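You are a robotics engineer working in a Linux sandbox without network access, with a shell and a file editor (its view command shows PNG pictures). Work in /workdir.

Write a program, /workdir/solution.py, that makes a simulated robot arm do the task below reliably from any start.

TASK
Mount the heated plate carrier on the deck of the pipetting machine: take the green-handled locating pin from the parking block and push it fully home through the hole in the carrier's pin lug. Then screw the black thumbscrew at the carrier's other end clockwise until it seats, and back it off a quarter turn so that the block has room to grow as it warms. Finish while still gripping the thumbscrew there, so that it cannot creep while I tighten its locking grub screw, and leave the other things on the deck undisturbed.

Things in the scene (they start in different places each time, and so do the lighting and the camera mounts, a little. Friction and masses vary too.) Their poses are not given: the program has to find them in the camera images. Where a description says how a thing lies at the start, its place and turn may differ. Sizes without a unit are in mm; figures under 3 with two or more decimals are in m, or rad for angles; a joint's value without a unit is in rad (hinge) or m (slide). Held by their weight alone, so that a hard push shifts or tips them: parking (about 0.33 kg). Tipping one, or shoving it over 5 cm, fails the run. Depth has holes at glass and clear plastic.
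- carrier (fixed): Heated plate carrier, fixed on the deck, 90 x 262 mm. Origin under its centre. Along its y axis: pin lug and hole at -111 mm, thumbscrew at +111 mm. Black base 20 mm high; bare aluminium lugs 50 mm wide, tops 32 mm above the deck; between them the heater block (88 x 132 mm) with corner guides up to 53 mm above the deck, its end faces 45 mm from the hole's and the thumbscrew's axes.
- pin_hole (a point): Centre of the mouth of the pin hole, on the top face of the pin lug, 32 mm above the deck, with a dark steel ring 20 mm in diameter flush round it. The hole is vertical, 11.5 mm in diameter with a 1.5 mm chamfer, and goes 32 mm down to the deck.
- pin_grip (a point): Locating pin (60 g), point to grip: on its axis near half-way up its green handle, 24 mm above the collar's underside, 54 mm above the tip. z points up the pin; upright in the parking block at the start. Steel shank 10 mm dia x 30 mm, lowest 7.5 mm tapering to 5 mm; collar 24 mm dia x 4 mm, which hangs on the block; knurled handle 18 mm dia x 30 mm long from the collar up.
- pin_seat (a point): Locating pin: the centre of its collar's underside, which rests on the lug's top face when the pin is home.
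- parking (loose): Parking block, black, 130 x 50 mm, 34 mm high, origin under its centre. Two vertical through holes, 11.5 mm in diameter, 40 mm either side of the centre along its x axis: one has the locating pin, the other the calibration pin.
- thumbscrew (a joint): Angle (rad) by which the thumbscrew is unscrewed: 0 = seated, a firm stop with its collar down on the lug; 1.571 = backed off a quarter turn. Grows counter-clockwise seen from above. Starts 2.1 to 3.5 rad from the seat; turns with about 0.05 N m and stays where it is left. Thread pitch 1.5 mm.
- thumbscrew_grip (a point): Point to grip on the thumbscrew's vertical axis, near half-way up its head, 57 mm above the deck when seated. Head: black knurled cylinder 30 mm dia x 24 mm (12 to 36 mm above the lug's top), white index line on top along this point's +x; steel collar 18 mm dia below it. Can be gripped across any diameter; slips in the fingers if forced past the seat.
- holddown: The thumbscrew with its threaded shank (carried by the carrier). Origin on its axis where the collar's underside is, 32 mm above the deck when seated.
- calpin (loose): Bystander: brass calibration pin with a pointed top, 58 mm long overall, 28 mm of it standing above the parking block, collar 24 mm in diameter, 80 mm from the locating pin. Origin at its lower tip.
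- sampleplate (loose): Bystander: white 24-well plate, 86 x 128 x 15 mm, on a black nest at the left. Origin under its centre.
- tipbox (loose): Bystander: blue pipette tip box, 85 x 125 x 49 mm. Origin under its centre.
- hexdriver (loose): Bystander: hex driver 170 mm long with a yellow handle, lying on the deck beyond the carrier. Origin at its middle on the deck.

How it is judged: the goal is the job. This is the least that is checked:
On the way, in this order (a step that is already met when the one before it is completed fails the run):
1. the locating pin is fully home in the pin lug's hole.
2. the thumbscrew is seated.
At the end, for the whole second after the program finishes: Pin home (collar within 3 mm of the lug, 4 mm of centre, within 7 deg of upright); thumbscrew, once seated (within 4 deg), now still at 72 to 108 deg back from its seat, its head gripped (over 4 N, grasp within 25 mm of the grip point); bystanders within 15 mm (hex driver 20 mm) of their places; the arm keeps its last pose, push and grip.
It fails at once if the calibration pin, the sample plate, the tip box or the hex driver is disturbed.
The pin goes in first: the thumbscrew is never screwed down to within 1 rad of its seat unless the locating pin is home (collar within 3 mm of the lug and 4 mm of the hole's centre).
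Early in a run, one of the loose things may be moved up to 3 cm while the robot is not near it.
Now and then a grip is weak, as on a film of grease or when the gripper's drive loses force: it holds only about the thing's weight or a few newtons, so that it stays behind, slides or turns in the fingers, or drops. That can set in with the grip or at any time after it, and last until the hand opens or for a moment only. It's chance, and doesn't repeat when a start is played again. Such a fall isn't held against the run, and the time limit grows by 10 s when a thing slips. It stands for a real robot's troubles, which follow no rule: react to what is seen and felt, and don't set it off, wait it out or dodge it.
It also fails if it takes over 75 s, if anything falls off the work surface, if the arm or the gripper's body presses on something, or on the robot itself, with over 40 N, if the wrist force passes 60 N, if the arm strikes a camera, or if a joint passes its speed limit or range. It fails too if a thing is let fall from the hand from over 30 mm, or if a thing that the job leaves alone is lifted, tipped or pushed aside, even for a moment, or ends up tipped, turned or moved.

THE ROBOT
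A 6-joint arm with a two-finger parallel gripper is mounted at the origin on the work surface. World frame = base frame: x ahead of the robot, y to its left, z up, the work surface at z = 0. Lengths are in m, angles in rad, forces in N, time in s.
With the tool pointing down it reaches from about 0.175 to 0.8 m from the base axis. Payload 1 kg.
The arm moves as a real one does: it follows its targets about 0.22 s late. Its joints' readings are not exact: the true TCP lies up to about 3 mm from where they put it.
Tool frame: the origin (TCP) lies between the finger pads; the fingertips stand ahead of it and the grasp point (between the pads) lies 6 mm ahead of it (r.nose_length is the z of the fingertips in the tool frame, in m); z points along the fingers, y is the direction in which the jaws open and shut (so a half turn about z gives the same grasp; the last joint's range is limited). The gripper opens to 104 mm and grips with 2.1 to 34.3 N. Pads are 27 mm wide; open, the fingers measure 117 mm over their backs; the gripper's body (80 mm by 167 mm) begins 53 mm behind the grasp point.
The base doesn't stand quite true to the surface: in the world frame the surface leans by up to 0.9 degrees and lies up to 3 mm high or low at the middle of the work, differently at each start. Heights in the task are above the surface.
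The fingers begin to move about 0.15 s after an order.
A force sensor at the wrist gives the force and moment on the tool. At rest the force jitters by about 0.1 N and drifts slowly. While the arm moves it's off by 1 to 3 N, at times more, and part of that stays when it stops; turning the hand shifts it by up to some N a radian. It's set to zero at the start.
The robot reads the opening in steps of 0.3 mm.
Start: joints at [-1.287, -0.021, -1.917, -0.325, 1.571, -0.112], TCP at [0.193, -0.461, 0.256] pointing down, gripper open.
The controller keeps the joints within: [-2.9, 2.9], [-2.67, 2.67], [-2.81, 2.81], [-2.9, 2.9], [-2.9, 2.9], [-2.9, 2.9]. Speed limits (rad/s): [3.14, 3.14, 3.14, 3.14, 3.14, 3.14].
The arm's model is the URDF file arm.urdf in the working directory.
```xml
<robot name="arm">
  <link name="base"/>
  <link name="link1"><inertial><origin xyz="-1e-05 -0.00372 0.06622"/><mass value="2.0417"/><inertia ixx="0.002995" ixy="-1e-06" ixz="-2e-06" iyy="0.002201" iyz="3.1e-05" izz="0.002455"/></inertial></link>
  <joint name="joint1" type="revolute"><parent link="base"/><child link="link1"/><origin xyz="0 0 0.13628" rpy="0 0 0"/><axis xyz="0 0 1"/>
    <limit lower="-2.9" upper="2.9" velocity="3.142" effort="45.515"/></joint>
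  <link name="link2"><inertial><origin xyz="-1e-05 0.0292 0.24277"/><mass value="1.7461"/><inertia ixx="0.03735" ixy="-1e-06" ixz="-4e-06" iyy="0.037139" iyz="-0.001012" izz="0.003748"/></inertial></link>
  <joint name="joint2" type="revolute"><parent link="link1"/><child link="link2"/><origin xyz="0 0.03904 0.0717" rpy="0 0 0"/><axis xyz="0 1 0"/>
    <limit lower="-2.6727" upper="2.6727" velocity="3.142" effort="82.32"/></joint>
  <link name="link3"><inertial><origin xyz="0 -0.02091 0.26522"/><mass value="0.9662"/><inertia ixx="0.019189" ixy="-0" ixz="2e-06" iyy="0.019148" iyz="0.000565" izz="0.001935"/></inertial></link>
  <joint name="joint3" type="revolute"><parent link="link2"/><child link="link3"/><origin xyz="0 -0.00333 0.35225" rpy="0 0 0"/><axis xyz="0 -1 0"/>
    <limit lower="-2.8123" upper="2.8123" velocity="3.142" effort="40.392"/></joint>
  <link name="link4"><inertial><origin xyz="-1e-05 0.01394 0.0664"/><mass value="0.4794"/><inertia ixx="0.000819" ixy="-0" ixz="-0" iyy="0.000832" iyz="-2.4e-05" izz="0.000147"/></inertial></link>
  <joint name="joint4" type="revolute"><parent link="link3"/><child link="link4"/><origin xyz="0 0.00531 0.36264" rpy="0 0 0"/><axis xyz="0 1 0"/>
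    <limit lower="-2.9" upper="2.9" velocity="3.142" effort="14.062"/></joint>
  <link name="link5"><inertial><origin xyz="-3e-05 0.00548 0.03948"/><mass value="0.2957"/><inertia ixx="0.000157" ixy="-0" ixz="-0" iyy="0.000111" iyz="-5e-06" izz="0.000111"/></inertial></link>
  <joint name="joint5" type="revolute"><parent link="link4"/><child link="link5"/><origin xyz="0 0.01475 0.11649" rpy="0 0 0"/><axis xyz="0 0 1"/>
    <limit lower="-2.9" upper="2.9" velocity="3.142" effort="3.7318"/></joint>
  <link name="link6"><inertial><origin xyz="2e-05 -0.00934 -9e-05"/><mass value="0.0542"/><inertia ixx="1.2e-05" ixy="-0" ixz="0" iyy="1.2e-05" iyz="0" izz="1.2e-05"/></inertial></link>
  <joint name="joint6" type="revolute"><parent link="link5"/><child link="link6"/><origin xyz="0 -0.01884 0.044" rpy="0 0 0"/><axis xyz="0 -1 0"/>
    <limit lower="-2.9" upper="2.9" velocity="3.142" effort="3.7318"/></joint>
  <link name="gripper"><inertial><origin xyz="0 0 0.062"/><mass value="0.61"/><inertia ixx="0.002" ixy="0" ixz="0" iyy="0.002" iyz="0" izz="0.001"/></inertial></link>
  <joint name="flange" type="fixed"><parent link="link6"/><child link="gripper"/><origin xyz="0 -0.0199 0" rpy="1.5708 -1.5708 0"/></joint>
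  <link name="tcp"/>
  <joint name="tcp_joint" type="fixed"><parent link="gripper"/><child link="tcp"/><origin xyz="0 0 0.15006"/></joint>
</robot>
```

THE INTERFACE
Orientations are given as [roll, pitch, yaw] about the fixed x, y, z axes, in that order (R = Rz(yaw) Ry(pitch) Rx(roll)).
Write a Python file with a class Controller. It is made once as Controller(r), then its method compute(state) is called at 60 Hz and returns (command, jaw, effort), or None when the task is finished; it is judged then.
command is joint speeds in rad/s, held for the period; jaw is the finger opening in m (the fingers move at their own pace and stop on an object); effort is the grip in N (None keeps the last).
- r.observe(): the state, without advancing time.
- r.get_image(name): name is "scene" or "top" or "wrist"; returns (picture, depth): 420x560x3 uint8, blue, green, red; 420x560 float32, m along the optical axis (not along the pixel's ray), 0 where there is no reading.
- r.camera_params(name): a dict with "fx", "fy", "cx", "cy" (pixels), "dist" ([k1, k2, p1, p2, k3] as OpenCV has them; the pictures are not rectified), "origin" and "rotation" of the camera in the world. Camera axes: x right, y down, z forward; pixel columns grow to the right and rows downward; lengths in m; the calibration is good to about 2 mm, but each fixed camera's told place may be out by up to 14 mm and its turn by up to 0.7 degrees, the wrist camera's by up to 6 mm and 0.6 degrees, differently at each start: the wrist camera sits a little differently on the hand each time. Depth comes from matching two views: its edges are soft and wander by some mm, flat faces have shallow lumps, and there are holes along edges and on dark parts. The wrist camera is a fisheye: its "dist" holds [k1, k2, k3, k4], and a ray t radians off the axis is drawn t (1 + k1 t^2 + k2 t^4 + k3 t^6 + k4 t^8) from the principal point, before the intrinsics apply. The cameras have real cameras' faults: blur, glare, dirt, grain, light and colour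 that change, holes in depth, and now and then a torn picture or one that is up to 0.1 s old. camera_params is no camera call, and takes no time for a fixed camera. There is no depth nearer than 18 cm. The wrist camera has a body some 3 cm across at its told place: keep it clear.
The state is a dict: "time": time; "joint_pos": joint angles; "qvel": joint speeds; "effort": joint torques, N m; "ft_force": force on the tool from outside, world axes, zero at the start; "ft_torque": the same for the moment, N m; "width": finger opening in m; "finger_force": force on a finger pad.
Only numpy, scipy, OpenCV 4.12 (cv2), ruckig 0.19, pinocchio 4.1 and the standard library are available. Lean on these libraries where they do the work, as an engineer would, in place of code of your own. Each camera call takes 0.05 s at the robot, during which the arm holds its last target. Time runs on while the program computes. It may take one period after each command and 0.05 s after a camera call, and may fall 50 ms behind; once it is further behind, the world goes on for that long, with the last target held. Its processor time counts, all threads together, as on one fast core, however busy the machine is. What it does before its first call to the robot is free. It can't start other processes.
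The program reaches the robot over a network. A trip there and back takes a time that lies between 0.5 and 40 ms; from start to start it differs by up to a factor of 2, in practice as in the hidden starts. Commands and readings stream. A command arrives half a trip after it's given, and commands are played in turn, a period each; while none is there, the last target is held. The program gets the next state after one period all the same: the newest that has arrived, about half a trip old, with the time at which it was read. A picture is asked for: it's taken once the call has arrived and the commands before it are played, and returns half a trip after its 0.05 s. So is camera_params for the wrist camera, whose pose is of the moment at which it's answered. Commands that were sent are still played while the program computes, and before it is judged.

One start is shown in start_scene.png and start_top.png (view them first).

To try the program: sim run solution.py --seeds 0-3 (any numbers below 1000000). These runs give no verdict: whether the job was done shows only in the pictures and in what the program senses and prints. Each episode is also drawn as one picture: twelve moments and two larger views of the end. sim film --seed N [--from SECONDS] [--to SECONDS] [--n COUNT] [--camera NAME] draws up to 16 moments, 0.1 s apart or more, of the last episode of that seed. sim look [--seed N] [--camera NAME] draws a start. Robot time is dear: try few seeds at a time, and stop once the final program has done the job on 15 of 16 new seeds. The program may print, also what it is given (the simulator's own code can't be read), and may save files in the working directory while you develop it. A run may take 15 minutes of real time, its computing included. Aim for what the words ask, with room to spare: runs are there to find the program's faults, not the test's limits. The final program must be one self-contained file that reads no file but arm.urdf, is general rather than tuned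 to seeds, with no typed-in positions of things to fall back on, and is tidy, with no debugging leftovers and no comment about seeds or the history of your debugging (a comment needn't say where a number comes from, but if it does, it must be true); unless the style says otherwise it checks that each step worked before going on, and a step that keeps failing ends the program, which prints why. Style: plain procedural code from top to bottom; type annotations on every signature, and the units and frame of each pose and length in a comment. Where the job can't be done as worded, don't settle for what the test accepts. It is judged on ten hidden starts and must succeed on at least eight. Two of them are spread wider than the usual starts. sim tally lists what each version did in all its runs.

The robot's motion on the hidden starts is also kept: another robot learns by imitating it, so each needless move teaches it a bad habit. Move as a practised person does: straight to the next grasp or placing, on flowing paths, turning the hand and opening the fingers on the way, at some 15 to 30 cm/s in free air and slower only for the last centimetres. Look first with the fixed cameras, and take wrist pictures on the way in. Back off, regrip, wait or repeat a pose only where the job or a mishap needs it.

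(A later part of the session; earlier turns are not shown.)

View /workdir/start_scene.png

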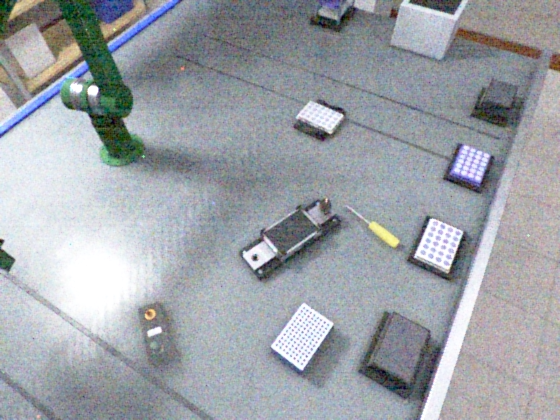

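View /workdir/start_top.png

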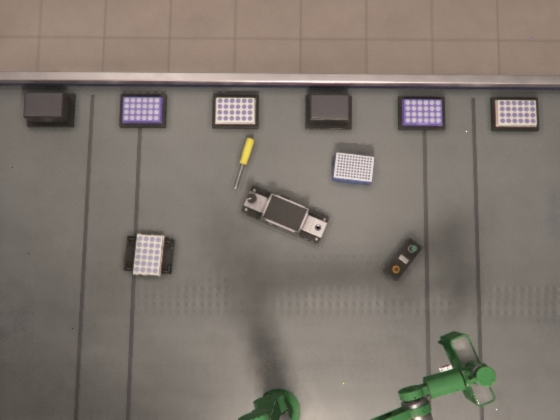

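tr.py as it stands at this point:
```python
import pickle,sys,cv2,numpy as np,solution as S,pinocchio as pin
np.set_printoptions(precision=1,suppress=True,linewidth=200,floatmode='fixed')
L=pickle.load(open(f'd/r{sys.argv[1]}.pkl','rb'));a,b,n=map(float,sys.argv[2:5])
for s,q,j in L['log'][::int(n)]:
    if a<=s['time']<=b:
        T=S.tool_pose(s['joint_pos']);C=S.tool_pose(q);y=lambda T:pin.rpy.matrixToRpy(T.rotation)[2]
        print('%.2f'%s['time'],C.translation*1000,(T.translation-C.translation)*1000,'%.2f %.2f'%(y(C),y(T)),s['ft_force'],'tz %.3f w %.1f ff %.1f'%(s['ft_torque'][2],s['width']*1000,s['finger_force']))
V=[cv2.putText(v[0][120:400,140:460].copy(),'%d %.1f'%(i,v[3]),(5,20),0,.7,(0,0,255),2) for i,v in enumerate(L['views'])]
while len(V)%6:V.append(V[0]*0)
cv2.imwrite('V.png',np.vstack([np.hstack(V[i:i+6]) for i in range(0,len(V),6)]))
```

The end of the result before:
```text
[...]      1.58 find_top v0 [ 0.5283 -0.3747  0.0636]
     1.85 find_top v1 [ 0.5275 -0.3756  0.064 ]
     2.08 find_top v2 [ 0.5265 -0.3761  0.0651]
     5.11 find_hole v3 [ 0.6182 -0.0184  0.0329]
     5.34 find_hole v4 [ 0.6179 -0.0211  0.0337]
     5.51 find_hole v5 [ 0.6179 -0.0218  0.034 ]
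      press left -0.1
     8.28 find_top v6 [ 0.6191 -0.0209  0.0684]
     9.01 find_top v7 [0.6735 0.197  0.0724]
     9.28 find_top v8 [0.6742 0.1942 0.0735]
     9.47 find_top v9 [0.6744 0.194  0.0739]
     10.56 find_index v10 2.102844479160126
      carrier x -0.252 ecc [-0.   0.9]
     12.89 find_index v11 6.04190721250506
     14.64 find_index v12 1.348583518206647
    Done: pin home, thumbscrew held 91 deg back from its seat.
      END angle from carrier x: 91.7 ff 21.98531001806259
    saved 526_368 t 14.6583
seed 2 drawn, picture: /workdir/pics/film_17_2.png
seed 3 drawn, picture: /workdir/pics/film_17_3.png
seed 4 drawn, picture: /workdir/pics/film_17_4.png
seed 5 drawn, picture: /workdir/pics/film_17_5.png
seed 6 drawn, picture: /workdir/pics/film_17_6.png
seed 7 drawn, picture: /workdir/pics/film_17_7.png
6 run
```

```bash
cd /workdir; python tr.py 677_228 10.3 15 3; cp V.png V6.png; python tr.py 464_389 1 13 8; python - <<'E'
import pickle,numpy as np,pinocchio as pin,solution as S
for n in ('464_389','410_301','677_228','584_224'):
    L=pickle.load(open(f'd/r{n}.pkl','rb'));m=[e[3] for e in L['ev'] if e[0]=='fit_mount'][-1][0]
    print(n,m.translation,np.degrees(pin.log3(m.rotation@pin.rpy.rpyToMatrix(-.3213,0,1.5708).T)))
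E
```

View /workdir/V6.png

View /workdir/V.png

```text
10.32 [498.4 196.7  68.2] [0.2 0.4 2.9] 1.57 1.57 [-1.9 -2.3  0.1] tz -0.103 w 54.0 ff 0.0
10.37 [498.4 196.7  68.2] [0.2 0.4 2.0] 1.57 1.57 [-2.1 -2.0 -0.2] tz -0.095 w 54.0 ff 0.0
10.42 [498.4 196.7  68.2] [0.2 0.4 1.4] 1.57 1.57 [-2.1 -2.2  0.1] tz -0.101 w 50.7 ff 0.0
10.47 [498.4 196.7  68.2] [0.2 0.4 1.0] 1.57 1.57 [-1.8 -2.0  0.2] tz -0.092 w 40.3 ff 0.0
10.52 [498.4 196.7  68.2] [0.4 0.4 0.8] 1.57 1.57 [-0.4 -2.1  0.3] tz -0.074 w 29.6 ff 22.5
10.62 [498.4 196.7  68.2] [0.4 0.4 0.8] 1.57 1.57 [-2.8 -2.4  2.7] tz -0.096 w 29.6 ff 22.0
10.67 [498.4 196.7  68.2] [0.4 0.4 0.8] 1.56 1.57 [-3.4 -2.5  3.1] tz -0.094 w 29.6 ff 22.0
10.72 [498.4 196.7  68.2] [0.4 0.4 0.8] 1.53 1.57 [-3.7 -2.8  3.7] tz -0.076 w 29.6 ff 22.0
10.77 [498.4 196.7  68.2] [0.4 0.4 0.8] 1.48 1.57 [-4.3 -2.9  3.9] tz -0.043 w 29.6 ff 22.0
10.82 [498.4 196.7  68.2] [0.5 0.4 0.7] 1.42 1.56 [-3.8 -2.8  4.3] tz -0.035 w 29.6 ff 22.0
10.87 [498.4 196.7  68.2] [0.5 0.4 0.8] 1.34 1.54 [-3.8 -2.6  4.5] tz -0.032 w 29.6 ff 22.0
10.92 [498.4 196.7  68.2] [0.5 0.4 0.8] 1.26 1.51 [-3.7 -2.4  4.3] tz -0.032 w 29.6 ff 22.0
10.97 [498.4 196.7  68.2] [0.6 0.4 0.7] 1.17 1.47 [-3.0 -2.7  3.6] tz -0.024 w 29.6 ff 22.0
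11.02 [498.4 196.7  68.2] [0.6 0.4 0.7] 1.08 1.41 [-2.7 -1.7  3.3] tz -0.036 w 29.6 ff 22.0
11.07 [498.4 196.7  68.2] [0.7 0.4 0.7] 0.99 1.35 [-1.9 -1.4  2.5] tz -0.023 w 29.6 ff 22.0
11.12 [498.4 196.7  68.2] [0.8 0.3 0.7] 0.90 1.28 [-0.2 -1.4  2.2] tz -0.019 w 29.6 ff 22.0
11.17 [498.4 196.7  68.2] [0.9 0.3 0.7] 0.81 1.20 [ 1.9 -1.3  1.4] tz -0.014 w 29.6 ff 22.0
11.22 [498.4 196.7  68.2] [1.0 0.2 0.7] 0.72 1.11 [ 2.1 -1.0  1.0] tz -0.013 w 29.6 ff 22.0
11.27 [498.4 196.7  68.2] [1.1 0.1 0.7] 0.63 1.03 [ 1.8 -0.9 -0.2] tz -0.008 w 29.6 ff 22.0
11.32 [498.4 196.7  68.2] [1.2 0.0 0.7] 0.54 0.94 [ 2.3  0.1 -0.8] tz -0.009 w 29.6 ff 22.0
11.37 [498.4 196.7  68.2] [ 1.3 -0.1  0.7] 0.45 0.85 [ 3.2  0.3 -2.2] tz -0.004 w 29.6 ff 22.0
11.42 [498.5 196.7  68.2] [ 1.3 -0.2  0.6] 0.36 0.76 [ 3.4  1.5 -1.6] tz -0.008 w 29.6 ff 22.0
11.47 [498.5 196.8  68.2] [ 1.3 -0.4  0.6] 0.27 0.68 [ 3.3  1.0 -0.4] tz -0.001 w 29.6 ff 22.0
11.52 [498.6 196.8  68.2] [ 1.3 -0.5  0.6] 0.18 0.59 [ 4.8  1.4 -1.0] tz 0.018 w 29.6 ff 22.0
11.57 [498.6 196.9  68.2] [ 1.4 -0.7  0.6] 0.09 0.50 [ 4.1  1.0 -1.6] tz 0.010 w 29.6 ff 22.0
11.62 [498.7 196.9  68.2] [ 1.4 -0.9  0.6] -0.00 0.41 [ 4.2  1.6 -0.7] tz 0.017 w 29.6 ff 22.0
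11.67 [498.7 196.9  68.2] [ 1.4 -1.1  0.5] -0.09 0.32 [ 4.8  0.7 -1.1] tz 0.019 w 29.6 ff 22.0
11.72 [498.8 197.0  68.2] [ 1.4 -1.2  0.5] -0.18 0.23 [ 4.6  1.6 -0.6] tz 0.017 w 29.6 ff 22.0
11.77 [498.9 197.0  68.2] [ 1.4 -1.4  0.5] -0.27 0.14 [ 4.1  1.0 -0.2] tz 0.036 w 29.6 ff 22.0
11.82 [498.9 197.0  68.2] [ 1.3 -1.6  0.4] -0.36 0.04 [2.9 0.9 0.5] tz 0.024 w 29.6 ff 22.0
11.87 [498.9 197.0  68.2] [ 1.3 -1.7  0.4] -0.45 -0.05 [2.8 0.8 0.6] tz 0.023 w 29.6 ff 22.0
11.92 [498.9 197.0  68.2] [ 1.3 -1.9  0.4] -0.54 -0.14 [2.2 0.3 1.6] tz 0.034 w 29.6 ff 22.0
11.97 [498.9 197.0  68.2] [ 1.3 -2.0  0.4] -0.63 -0.23 [ 0.2 -0.4  2.3] tz 0.030 w 29.6 ff 22.0
12.02 [498.9 197.0  68.2] [ 1.3 -2.1  0.3] -0.72 -0.32 [-0.5 -0.2  3.1] tz 0.050 w 29.6 ff 22.0
12.07 [498.9 197.0  68.2] [ 1.3 -2.2  0.3] -0.81 -0.40 [-1.4 -0.8  3.5] tz 0.052 w 29.6 ff 22.0
12.12 [498.9 197.0  68.2] [ 1.2 -2.4  0.3] -0.90 -0.49 [-2.1 -0.9  5.4] tz 0.055 w 29.6 ff 22.0
12.17 [498.9 197.0  68.2] [ 1.2 -2.5  0.2] -0.99 -0.59 [-3.1 -0.7  7.2] tz 0.061 w 29.6 ff 22.0
12.22 [498.9 197.0  68.2] [ 1.1 -2.6  0.2] -1.08 -0.67 [-5.0 -1.5  9.0] tz 0.069 w 29.6 ff 22.0
12.27 [498.9 197.0  68.2] [ 1.1 -2.7  0.1] -1.17 -0.76 [-7.1 -3.0 11.0] tz 0.078 w 29.6 ff 22.0
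12.32 [498.9 197.0  68.2] [ 1.0 -2.8  0.1] -1.26 -0.85 [-7.5 -3.3 12.6] tz 0.081 w 29.6 ff 22.0
12.42 [498.7 197.0  68.2] [ 1.0 -2.8  0.0] -1.35 -1.03 [-10.7  -4.0  13.6] tz 0.078 w 29.6 ff 22.0
12.47 [498.6 197.0  68.2] [ 1.0 -2.8  0.0] -1.43 -1.10 [-10.4  -4.2  13.7] tz 0.081 w 29.6 ff 22.0
12.52 [498.4 196.9  68.2] [ 1.0 -2.8 -0.0] -1.50 -1.18 [-10.8  -4.9  13.4] tz 0.088 w 29.6 ff 22.0
12.57 [498.3 196.9  68.2] [ 1.1 -2.8 -0.0] -1.55 -1.25 [-11.6  -4.5  14.4] tz 0.073 w 29.6 ff 22.0
12.62 [498.1 196.8  68.2] [ 1.1 -2.8 -0.0] -1.59 -1.32 [-10.6  -6.3  14.6] tz 0.094 w 29.6 ff 22.0
12.67 [498.0 196.8  68.2] [ 1.1 -2.8 -0.1] -1.60 -1.39 [-11.8  -5.3  14.3] tz 0.090 w 29.6 ff 22.0
12.72 [497.8 196.8  68.2] [ 1.2 -2.7 -0.1] -1.60 -1.45 [-11.4  -4.3  13.6] tz 0.077 w 29.6 ff 22.0
12.77 [497.7 196.7  68.2] [ 1.2 -2.7 -0.1] -1.58 -1.49 [-10.0  -5.1  13.3] tz 0.074 w 29.6 ff 22.0
12.82 [497.6 196.7  68.2] [ 1.2 -2.7 -0.1] -1.54 -1.53 [-9.9 -4.0 12.8] tz 0.068 w 29.6 ff 22.0
12.87 [497.5 196.7  68.2] [ 1.3 -2.7 -0.1] -1.49 -1.55 [-9.2 -3.5 11.9] tz 0.053 w 29.6 ff 22.0
12.92 [497.4 196.7  68.2] [ 1.3 -2.6 -0.1] -1.42 -1.55 [-7.7 -3.4 11.3] tz 0.062 w 29.6 ff 22.0
12.97 [497.4 196.7  68.2] [ 1.3 -2.7 -0.1] -1.33 -1.55 [-7.2 -3.2 10.7] tz -0.048 w 29.6 ff 22.0
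13.02 [497.3 196.7  68.2] [ 1.4 -2.7 -0.0] -1.24 -1.52 [-6.1 -2.9  9.6] tz -0.069 w 29.6 ff 22.0
13.07 [497.3 196.7  68.2] [ 1.5 -2.7 -0.0] -1.15 -1.48 [-4.8 -3.4  9.0] tz -0.065 w 29.6 ff 22.0
13.12 [497.3 196.7  68.2] [ 1.6 -2.7  0.0] -1.06 -1.42 [-4.1 -1.6  8.3] tz -0.064 w 29.6 ff 22.0
13.17 [497.3 196.7  68.2] [ 1.6 -2.7  0.0] -0.97 -1.35 [-2.1 -0.9  6.2] tz -0.072 w 29.6 ff 22.0
13.22 [497.3 196.7  68.2] [ 1.7 -2.8  0.1] -0.88 -1.28 [-0.6 -0.6  4.0] tz -0.068 w 29.6 ff 22.0
13.27 [497.3 196.7  68.2] [ 1.8 -2.7  0.1] -0.79 -1.20 [ 0.1 -0.6  1.2] tz -0.066 w 29.6 ff 22.0
13.32 [497.3 196.7  68.2] [ 1.9 -2.7  0.2] -0.70 -1.12 [ 3.0 -0.7 -1.2] tz -0.081 w 29.6 ff 22.0
13.37 [497.4 196.7  68.2] [ 1.9 -2.7  0.2] -0.61 -1.03 [ 3.9  0.6 -2.1] tz -0.079 w 29.6 ff 22.0
13.42 [497.4 196.7  68.2] [ 2.0 -2.7  0.3] -0.52 -0.94 [ 4.2  1.2 -3.2] tz -0.081 w 29.6 ff 22.0
13.47 [497.5 196.8  68.2] [ 2.0 -2.6  0.3] -0.43 -0.85 [ 5.5  1.5 -3.4] tz -0.082 w 29.6 ff 22.0
13.52 [497.6 196.8  68.2] [ 2.0 -2.6  0.3] -0.34 -0.77 [ 6.7  3.1 -4.8] tz -0.079 w 29.6 ff 22.0
13.57 [497.8 196.9  68.2] [ 1.9 -2.6  0.3] -0.25 -0.68 [ 7.2  2.1 -3.7] tz -0.084 w 29.6 ff 22.0
13.62 [497.9 197.0  68.2] [ 1.9 -2.6  0.4] -0.16 -0.59 [ 7.6  3.0 -4.8] tz -0.083 w 29.6 ff 22.0
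13.67 [498.0 197.1  68.2] [ 1.8 -2.5  0.4] -0.07 -0.50 [ 7.7  2.3 -4.6] tz -0.098 w 29.6 ff 22.0
13.72 [498.2 197.1  68.2] [ 1.8 -2.5  0.4] 0.02 -0.41 [ 6.8  2.5 -4.4] tz -0.092 w 29.6 ff 22.0
13.77 [498.3 197.2  68.2] [ 1.7 -2.4  0.4] 0.11 -0.32 [ 6.5  3.0 -2.3] tz -0.102 w 29.6 ff 22.0
13.82 [498.4 197.3  68.2] [ 1.7 -2.4  0.4] 0.20 -0.23 [ 6.2  3.1 -2.1] tz -0.112 w 29.6 ff 22.0
13.87 [498.5 197.3  68.2] [ 1.6 -2.3  0.5] 0.29 -0.14 [ 5.8  1.5 -1.9] tz -0.094 w 29.6 ff 22.0
13.92 [498.6 197.4  68.2] [ 1.6 -2.2  0.5] 0.38 -0.05 [ 4.0  1.7 -2.4] tz -0.110 w 29.6 ff 22.0
13.97 [498.6 197.4  68.2] [ 1.6 -2.0  0.5] 0.46 0.04 [ 3.8  1.6 -2.7] tz -0.109 w 29.6 ff 22.0
14.02 [498.7 197.5  68.2] [ 1.5 -1.9  0.5] 0.54 0.13 [ 3.3  1.3 -1.8] tz -0.114 w 29.6 ff 22.0
14.07 [498.7 197.5  68.2] [ 1.5 -1.8  0.5] 0.60 0.22 [ 2.5  1.2 -0.6] tz -0.110 w 29.6 ff 22.0
14.12 [498.7 197.5  68.2] [ 1.5 -1.7  0.5] 0.65 0.31 [1.8 1.0 1.0] tz -0.115 w 29.6 ff 22.0
14.17 [498.7 197.5  68.2] [ 1.4 -1.5  0.5] 0.67 0.39 [2.0 1.1 1.3] tz -0.125 w 29.6 ff 22.0
14.22 [498.7 197.5  68.2] [ 1.4 -1.4  0.5] 0.68 0.46 [1.3 0.6 1.4] tz -0.129 w 29.6 ff 22.0
14.27 [498.7 197.5  68.2] [ 1.4 -1.3  0.6] 0.69 0.52 [ 1.0 -0.3  1.0] tz -0.115 w 29.6 ff 22.0
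14.32 [498.7 197.5  68.2] [ 1.3 -1.2  0.6] 0.69 0.57 [0.4 0.8 1.6] tz -0.130 w 29.6 ff 22.0
14.37 [498.7 197.5  68.2] [ 1.3 -1.2  0.6] 0.69 0.60 [ 0.5 -0.5  2.3] tz -0.107 w 29.6 ff 22.0
14.42 [498.7 197.5  68.2] [ 1.3 -1.2  0.6] 0.69 0.63 [-0.6  0.2  1.8] tz -0.125 w 29.6 ff 22.0
14.47 [498.7 197.5  68.2] [ 1.3 -1.1  0.6] 0.69 0.64 [-0.1 -0.2  2.1] tz -0.130 w 29.6 ff 22.0
14.52 [498.7 197.5  68.2] [ 1.3 -1.1  0.6] 0.69 0.66 [-0.2 -0.1  2.6] tz -0.129 w 29.6 ff 22.0
14.57 [498.7 197.5  68.2] [ 1.3 -1.1  0.6] 0.69 0.67 [ 0.2 -0.4  2.5] tz -0.129 w 29.6 ff 22.0
14.62 [498.7 197.5  68.2] [ 1.3 -1.1  0.6] 0.69 0.67 [-0.1 -0.2  2.4] tz -0.137 w 29.6 ff 22.0
1.05 [ 351.0 -419.4  185.9] [-61.4 -16.6  22.0] -0.63 -0.84 [0.9 1.4 0.8] tz -0.003 w 46.0 ff 0.0
1.18 [ 387.1 -409.9  172.5] [-62.0 -16.8  22.2] -0.51 -0.72 [0.1 0.7 0.3] tz 0.009 w 46.0 ff 0.0
1.32 [ 422.7 -400.5  159.1] [-61.7 -16.8  22.4] -0.39 -0.60 [ 1.2  0.2 -1.0] tz 0.010 w 46.0 ff 0.0
1.50 [ 449.7 -393.5  145.7] [-40.3 -10.3  17.6] -0.30 -0.43 [ 2.1 -0.8 -2.3] tz 0.020 w 46.0 ff 0.0
1.63 [ 465.9 -390.0  132.3] [-30.5  -5.5  20.0] -0.27 -0.35 [ 0.4 -0.6  0.4] tz 0.008 w 46.0 ff 0.0
1.82 [ 469.5 -387.8  123.1] [-9.5 -0.7 12.7] -0.25 -0.28 [ 1.6 -0.2 -0.5] tz 0.006 w 46.0 ff 0.0
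2.01 [ 469.4 -389.0  116.5] [-1.6  1.3  9.1] -0.25 -0.25 [ 1.2 -0.5  0.3] tz 0.013 w 46.0 ff 0.0
2.14 [ 469.8 -388.7  105.2] [-0.7  0.0 15.1] -0.25 -0.25 [0.7 0.6 0.1] tz 0.008 w 46.0 ff 0.0
2.27 [ 469.8 -388.7   89.3] [-0.1 -2.2 24.1] -0.25 -0.25 [ 0.6 -0.2  0.0] tz 0.007 w 46.0 ff 0.0
2.41 [ 469.8 -388.7   74.1] [-0.5 -2.2 25.7] -0.25 -0.25 [ 1.2 -0.0 -0.4] tz 0.002 w 46.0 ff 0.0
2.54 [ 469.8 -388.7   67.8] [-0.3 -1.2 16.9] -0.25 -0.25 [ 0.4 -0.4 -0.0] tz 0.006 w 46.0 ff 0.0
2.67 [ 469.8 -388.7   67.6] [-0.1 -0.4  6.2] -0.25 -0.25 [ 1.1 -0.4  0.3] tz -0.001 w 46.0 ff 0.0
2.81 [ 469.8 -388.7   67.6] [ 0.2 -0.2  2.1] -0.25 -0.25 [ 1.1 -0.2  0.1] tz 0.005 w 46.0 ff 0.0
2.94 [ 469.8 -388.7   67.6] [ 0.3 -0.2  0.9] -0.25 -0.25 [1.2 0.2 0.0] tz -0.001 w 28.2 ff 0.0
3.08 [ 469.8 -388.7   68.7] [ 0.2 -0.5 -0.4] -0.25 -0.25 [ 1.0 -0.2  1.0] tz 0.006 w 17.5 ff 18.0
3.21 [ 469.8 -388.7   79.6] [  0.2  -0.5 -11.3] -0.25 -0.25 [ 1.5 -0.7  1.3] tz 0.006 w 17.5 ff 18.0
3.34 [ 469.8 -388.7   98.0] [ -0.9   1.0 -26.7] -0.25 -0.25 [ 2.2 -1.1 -0.7] tz 0.004 w 17.5 ff 18.0
3.48 [ 470.0 -388.4  116.9] [ -0.8   0.8 -32.0] -0.25 -0.25 [ 1.4 -0.4 -1.1] tz 0.001 w 17.5 ff 18.0
3.61 [ 474.0 -380.6  136.3] [ -4.3  -7.6 -33.2] -0.22 -0.25 [ 1.5  1.0 -0.4] tz 0.007 w 17.5 ff 18.0
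3.74 [ 485.2 -358.8  147.3] [-13.5 -25.7 -25.4] -0.15 -0.23 [ 1.1 -0.9 -0.3] tz 0.007 w 17.5 ff 18.0
3.88 [ 501.8 -326.8  148.3] [-22.5 -44.3 -11.0] -0.04 -0.19 [ 0.2 -0.1 -1.5] tz 0.007 w 17.5 ff 18.0
4.01 [ 518.9 -293.6  148.3] [-25.5 -53.6  -2.1] 0.08 -0.10 [ 1.0 -1.2 -1.5] tz 0.014 w 17.5 ff 18.0
4.14 [ 536.0 -260.5  148.3] [-26.8 -56.3   0.1] 0.19 0.00 [ 1.0 -1.2 -1.5] tz 0.011 w 17.5 ff 18.0
4.28 [ 553.2 -227.3  148.3] [-27.2 -57.2   0.8] 0.30 0.11 [ 1.8 -0.0 -2.4] tz 0.018 w 17.5 ff 18.0
4.41 [ 570.3 -194.1  148.3] [-27.9 -57.0   0.8] 0.42 0.22 [ 1.3 -1.2  0.1] tz 0.019 w 17.5 ff 18.0
4.54 [ 587.0 -161.7  148.3] [-27.7 -55.7   1.4] 0.53 0.34 [ 1.8  0.6 -1.9] tz 0.014 w 17.5 ff 18.0
4.72 [ 598.7 -138.6  148.0] [-16.7 -33.7   1.9] 0.60 0.49 [ 2.9 -0.5 -0.9] tz 0.021 w 17.5 ff 18.0
4.91 [ 600.7 -129.6  142.0] [ -5.3 -14.2   7.1] 0.62 0.58 [ 2.3  0.3 -0.8] tz 0.020 w 17.5 ff 18.0
5.09 [ 601.0 -133.9  130.1] [-1.1  1.0 14.0] 0.63 0.61 [ 1.8  1.2 -0.5] tz 0.025 w 17.5 ff 18.0
5.22 [ 601.3 -141.4  123.7] [ 0.6  8.6 14.1] 0.64 0.62 [ 2.6  0.4 -0.8] tz 0.023 w 17.5 ff 18.0
5.36 [ 601.5 -142.4  123.5] [0.2 5.4 5.6] 0.64 0.63 [ 1.4  0.6 -1.0] tz 0.023 w 17.5 ff 18.0
5.49 [ 601.5 -142.4  122.9] [-0.3 -0.3  2.5] 0.64 0.63 [ 2.3  0.1 -0.9] tz 0.023 w 17.5 ff 18.0
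5.62 [ 601.5 -142.4  114.3] [-0.0 -1.3  9.6] 0.64 0.64 [ 1.9  0.2 -0.5] tz 0.020 w 17.5 ff 18.0
5.76 [ 601.5 -142.4  101.1] [ 0.3 -1.3 18.0] 0.64 0.64 [2.3 0.2 0.1] tz 0.018 w 17.5 ff 18.0
5.89 [ 601.5 -142.4   92.8] [ 0.0 -1.1 16.1] 0.64 0.64 [ 1.5 -0.4 -0.6] tz 0.019 w 17.5 ff 18.0
6.03 [ 601.5 -142.4   87.5] [-0.0 -0.3 11.4] 0.64 0.64 [ 2.0 -0.0 -0.7] tz 0.021 w 17.5 ff 18.0
6.16 [ 601.5 -142.4   82.2] [ 0.6 -0.0 10.3] 0.64 0.64 [ 2.5  0.0 -0.8] tz 0.018 w 17.5 ff 18.0
6.29 [ 601.5 -142.4   76.8] [ 1.5  2.1 10.2] 0.64 0.64 [ 3.0 -0.6  0.6] tz 0.023 w 17.5 ff 18.0
6.42 [ 601.5 -142.4   71.5] [ 1.5  1.7 10.2] 0.64 0.64 [ 4.1 -0.1 -0.5] tz 0.017 w 17.5 ff 18.0
6.56 [ 601.5 -142.4   66.3] [1.5 1.7 9.9] 0.64 0.64 [5.1 0.1 0.5] tz 0.011 w 17.5 ff 18.0
6.69 [ 601.6 -142.4   64.1] [1.4 1.5 6.9] 0.64 0.64 [6.1 0.3 0.2] tz 0.009 w 17.5 ff 18.0
6.83 [ 601.8 -142.4   62.5] [1.2 1.3 4.7] 0.64 0.64 [6.7 1.2 0.8] tz 0.007 w 17.5 ff 18.0
6.96 [ 602.0 -142.3   60.9] [1.0 1.2 3.9] 0.64 0.64 [7.3 1.1 1.1] tz 0.014 w 17.5 ff 18.0
7.09 [ 602.0 -142.3   60.4] [1.6 1.0 4.0] 0.64 0.64 [2.6 2.9 8.6] tz 0.027 w 17.5 ff 18.0
7.22 [ 602.0 -142.3   64.3] [-1.8 -1.4 -4.1] 0.64 0.64 [ 1.2 -0.2 -1.0] tz 0.020 w 27.1 ff 0.0
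7.36 [ 602.0 -142.3   73.2] [ -3.1  -2.6 -14.3] 0.64 0.64 [ 2.1  0.5 -0.6] tz 0.023 w 51.5 ff 0.0
7.49 [ 602.0 -142.3   91.9] [ -3.0  -1.9 -27.5] 0.64 0.64 [ 1.4  0.0 -0.2] tz 0.014 w 54.0 ff 0.0
7.62 [ 602.1 -142.2  111.9] [ -1.3  -1.4 -32.5] 0.64 0.64 [2.2 0.5 0.1] tz 0.026 w 54.0 ff 0.0
7.76 [ 604.5 -135.9  128.8] [ -2.6  -7.0 -30.8] 0.66 0.64 [ 2.6 -0.6  0.1] tz 0.026 w 54.0 ff 0.0
7.89 [ 612.1 -115.9  133.9] [ -8.7 -24.4 -18.0] 0.73 0.65 [2.7 0.0 0.1] tz 0.021 w 54.0 ff 0.0
8.07 [623.8 -83.8 134.9] [-14.2 -40.3  -5.3] 0.82 0.70 [ 1.7 -0.8 -0.5] tz 0.017 w 54.0 ff 0.0
8.21 [635.7 -49.1 137.1] [-17.8 -53.0  -2.6] 0.91 0.76 [ 2.9 -1.1  0.1] tz 0.024 w 54.0 ff 0.0
8.34 [647.6 -14.5 137.1] [-18.9 -57.6   0.2] 1.00 0.85 [1.6 0.8 0.2] tz 0.023 w 54.0 ff 0.0
8.47 [659.6  20.1 137.1] [-19.1 -58.6   1.3] 1.09 0.94 [1.2 0.8 0.3] tz 0.026 w 54.0 ff 0.0
8.61 [671.5  49.1 137.1] [-19.2 -53.1   1.7] 1.19 1.03 [ 1.8 -0.8 -0.6] tz 0.024 w 54.0 ff 0.0
8.79 [683.8  64.4 134.3] [-17.5 -26.5   4.6] 1.26 1.15 [2.3 1.1 0.2] tz 0.016 w 54.0 ff 0.0
8.97 [688.6  66.8 128.6] [-9.0 -6.0  7.9] 1.30 1.24 [ 3.3  1.2 -0.2] tz 0.020 w 54.0 ff 0.0
9.16 [689.1  64.1 119.9] [-2.8  2.3 10.2] 1.30 1.29 [2.2 0.9 0.6] tz 0.029 w 54.0 ff 0.0
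9.29 [689.6  63.9 106.9] [-1.4  1.9 16.9] 1.30 1.29 [2.5 0.5 0.2] tz 0.024 w 54.0 ff 0.0
9.43 [689.6  63.9  90.9] [ 0.7  1.0 24.9] 1.30 1.30 [2.4 1.2 0.6] tz 0.021 w 54.0 ff 0.0
9.56 [689.6  63.9  75.1] [ 1.0  0.0 26.9] 1.30 1.30 [2.5 0.1 0.7] tz 0.026 w 54.0 ff 0.0
9.69 [689.6  63.9  65.5] [ 0.7 -1.0 20.6] 1.30 1.30 [2.3 0.3 0.4] tz 0.023 w 54.0 ff 0.0
9.82 [689.6  63.9  64.8] [ 0.3 -2.2  8.4] 1.30 1.29 [ 2.2  0.1 -0.2] tz 0.027 w 54.0 ff 0.0
9.96 [689.6  63.9  64.8] [ 0.4 -2.0  2.8] 1.30 1.29 [2.0 0.1 0.0] tz 0.024 w 54.0 ff 0.0
10.09 [689.6  63.9  64.8] [ 0.4 -1.0  1.1] 1.30 1.30 [ 1.9  0.8 -0.1] tz 0.028 w 44.4 ff 0.0
10.28 [689.6  63.9  64.8] [ 0.3 -0.5  0.8] 1.29 1.30 [-4.0  0.3  5.5] tz 0.026 w 29.6 ff 22.0
10.41 [689.4  63.9  64.8] [ 0.4 -0.4  0.8] 1.21 1.30 [-4.6 -0.5  5.9] tz 0.103 w 29.6 ff 22.0
10.54 [689.2  63.9  64.8] [ 0.5 -0.4  0.7] 1.01 1.25 [-7.9 -0.7  9.2] tz 0.125 w 29.6 ff 22.0
10.68 [688.7  63.9  64.8] [ 0.5 -0.0  0.6] 0.77 1.12 [-11.3  -1.1  12.2] tz 0.150 w 29.6 ff 22.0
10.81 [688.1  63.8  64.8] [0.4 0.6 0.6] 0.53 0.93 [-12.2  -2.1  12.1] tz 0.142 w 29.6 ff 22.0
10.94 [687.3  63.7  64.8] [0.4 1.4 0.5] 0.29 0.70 [-12.4  -1.3  12.8] tz 0.127 w 29.6 ff 22.0
11.07 [686.7  63.6  64.8] [0.4 2.3 0.5] 0.05 0.47 [-12.5  -0.1  12.4] tz 0.105 w 29.6 ff 22.0
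11.21 [686.1  63.6  64.8] [0.5 3.3 0.4] -0.19 0.23 [-10.8  -0.3  10.3] tz 0.114 w 29.6 ff 22.0
11.34 [685.6  63.6  64.8] [0.7 4.3 0.4] -0.43 -0.01 [-8.2  1.0  7.8] tz 0.097 w 29.6 ff 21.9
11.47 [685.4  63.7  64.8] [0.8 5.3 0.4] -0.67 -0.25 [-2.3  3.1  5.0] tz 0.092 w 29.6 ff 21.9
11.61 [685.4  63.7  64.8] [1.0 6.3 0.4] -0.91 -0.49 [2.3 3.8 0.9] tz 0.092 w 29.6 ff 21.9
11.74 [685.7  63.8  64.8] [1.1 7.1 0.5] -1.15 -0.73 [11.6  5.7 -6.8] tz 0.131 w 29.6 ff 21.9
11.88 [686.4  64.1  64.8] [0.9 7.5 0.5] -1.37 -0.97 [16.3  5.2 -8.4] tz 0.138 w 29.6 ff 21.9
12.01 [687.3  64.4  64.8] [0.9 7.8 0.5] -1.48 -1.19 [18.6  5.4 -9.8] tz 0.139 w 29.6 ff 21.9
12.14 [688.2  64.7  64.8] [0.8 7.7 0.4] -1.52 -1.36 [ 18.6   6.1 -10.3] tz 0.128 w 29.6 ff 21.9
12.28 [689.0  65.0  64.8] [0.5 7.5 0.4] -1.56 -1.45 [17.4  6.4 -9.0] tz 0.121 w 29.6 ff 22.0
12.41 [689.7  65.3  64.8] [0.2 7.3 0.3] -1.60 -1.51 [14.4  5.6 -7.1] tz 0.109 w 29.6 ff 22.0
12.54 [690.2  65.6  64.8] [0.1 7.1 0.3] -1.64 -1.56 [11.5  4.8 -5.3] tz 0.092 w 29.6 ff 22.0
12.68 [690.6  65.8  64.8] [0.0 6.9 0.3] -1.68 -1.60 [ 9.5  5.3 -3.7] tz 0.086 w 29.6 ff 22.0
12.86 [690.8  65.9  64.8] [0.0 6.9 0.2] -1.72 -1.65 [ 8.1  4.4 -3.5] tz 0.615 w 29.6 ff 22.0
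12.99 [691.0  66.1  64.8] [0.1 7.1 0.2] -1.69 -1.68 [ 8.5  4.4 -3.5] tz 0.672 w 29.6 ff 22.0
464_389 [ 0.09260445 -0.01161704 -0.12737975] [-0.11791038 -3.91157298  0.33552303]
410_301 [ 0.09041521 -0.01227294 -0.12505724] [ 0.38581545 -4.40782029 -0.04850025]
677_228 [ 0.08437866 -0.01318718 -0.12658344] [0.17201789 0.28644216 0.09329707]
584_224 [ 0.09005703 -0.01206185 -0.13039305] [ 0.42997546 -0.2314571  -0.25322042]
```

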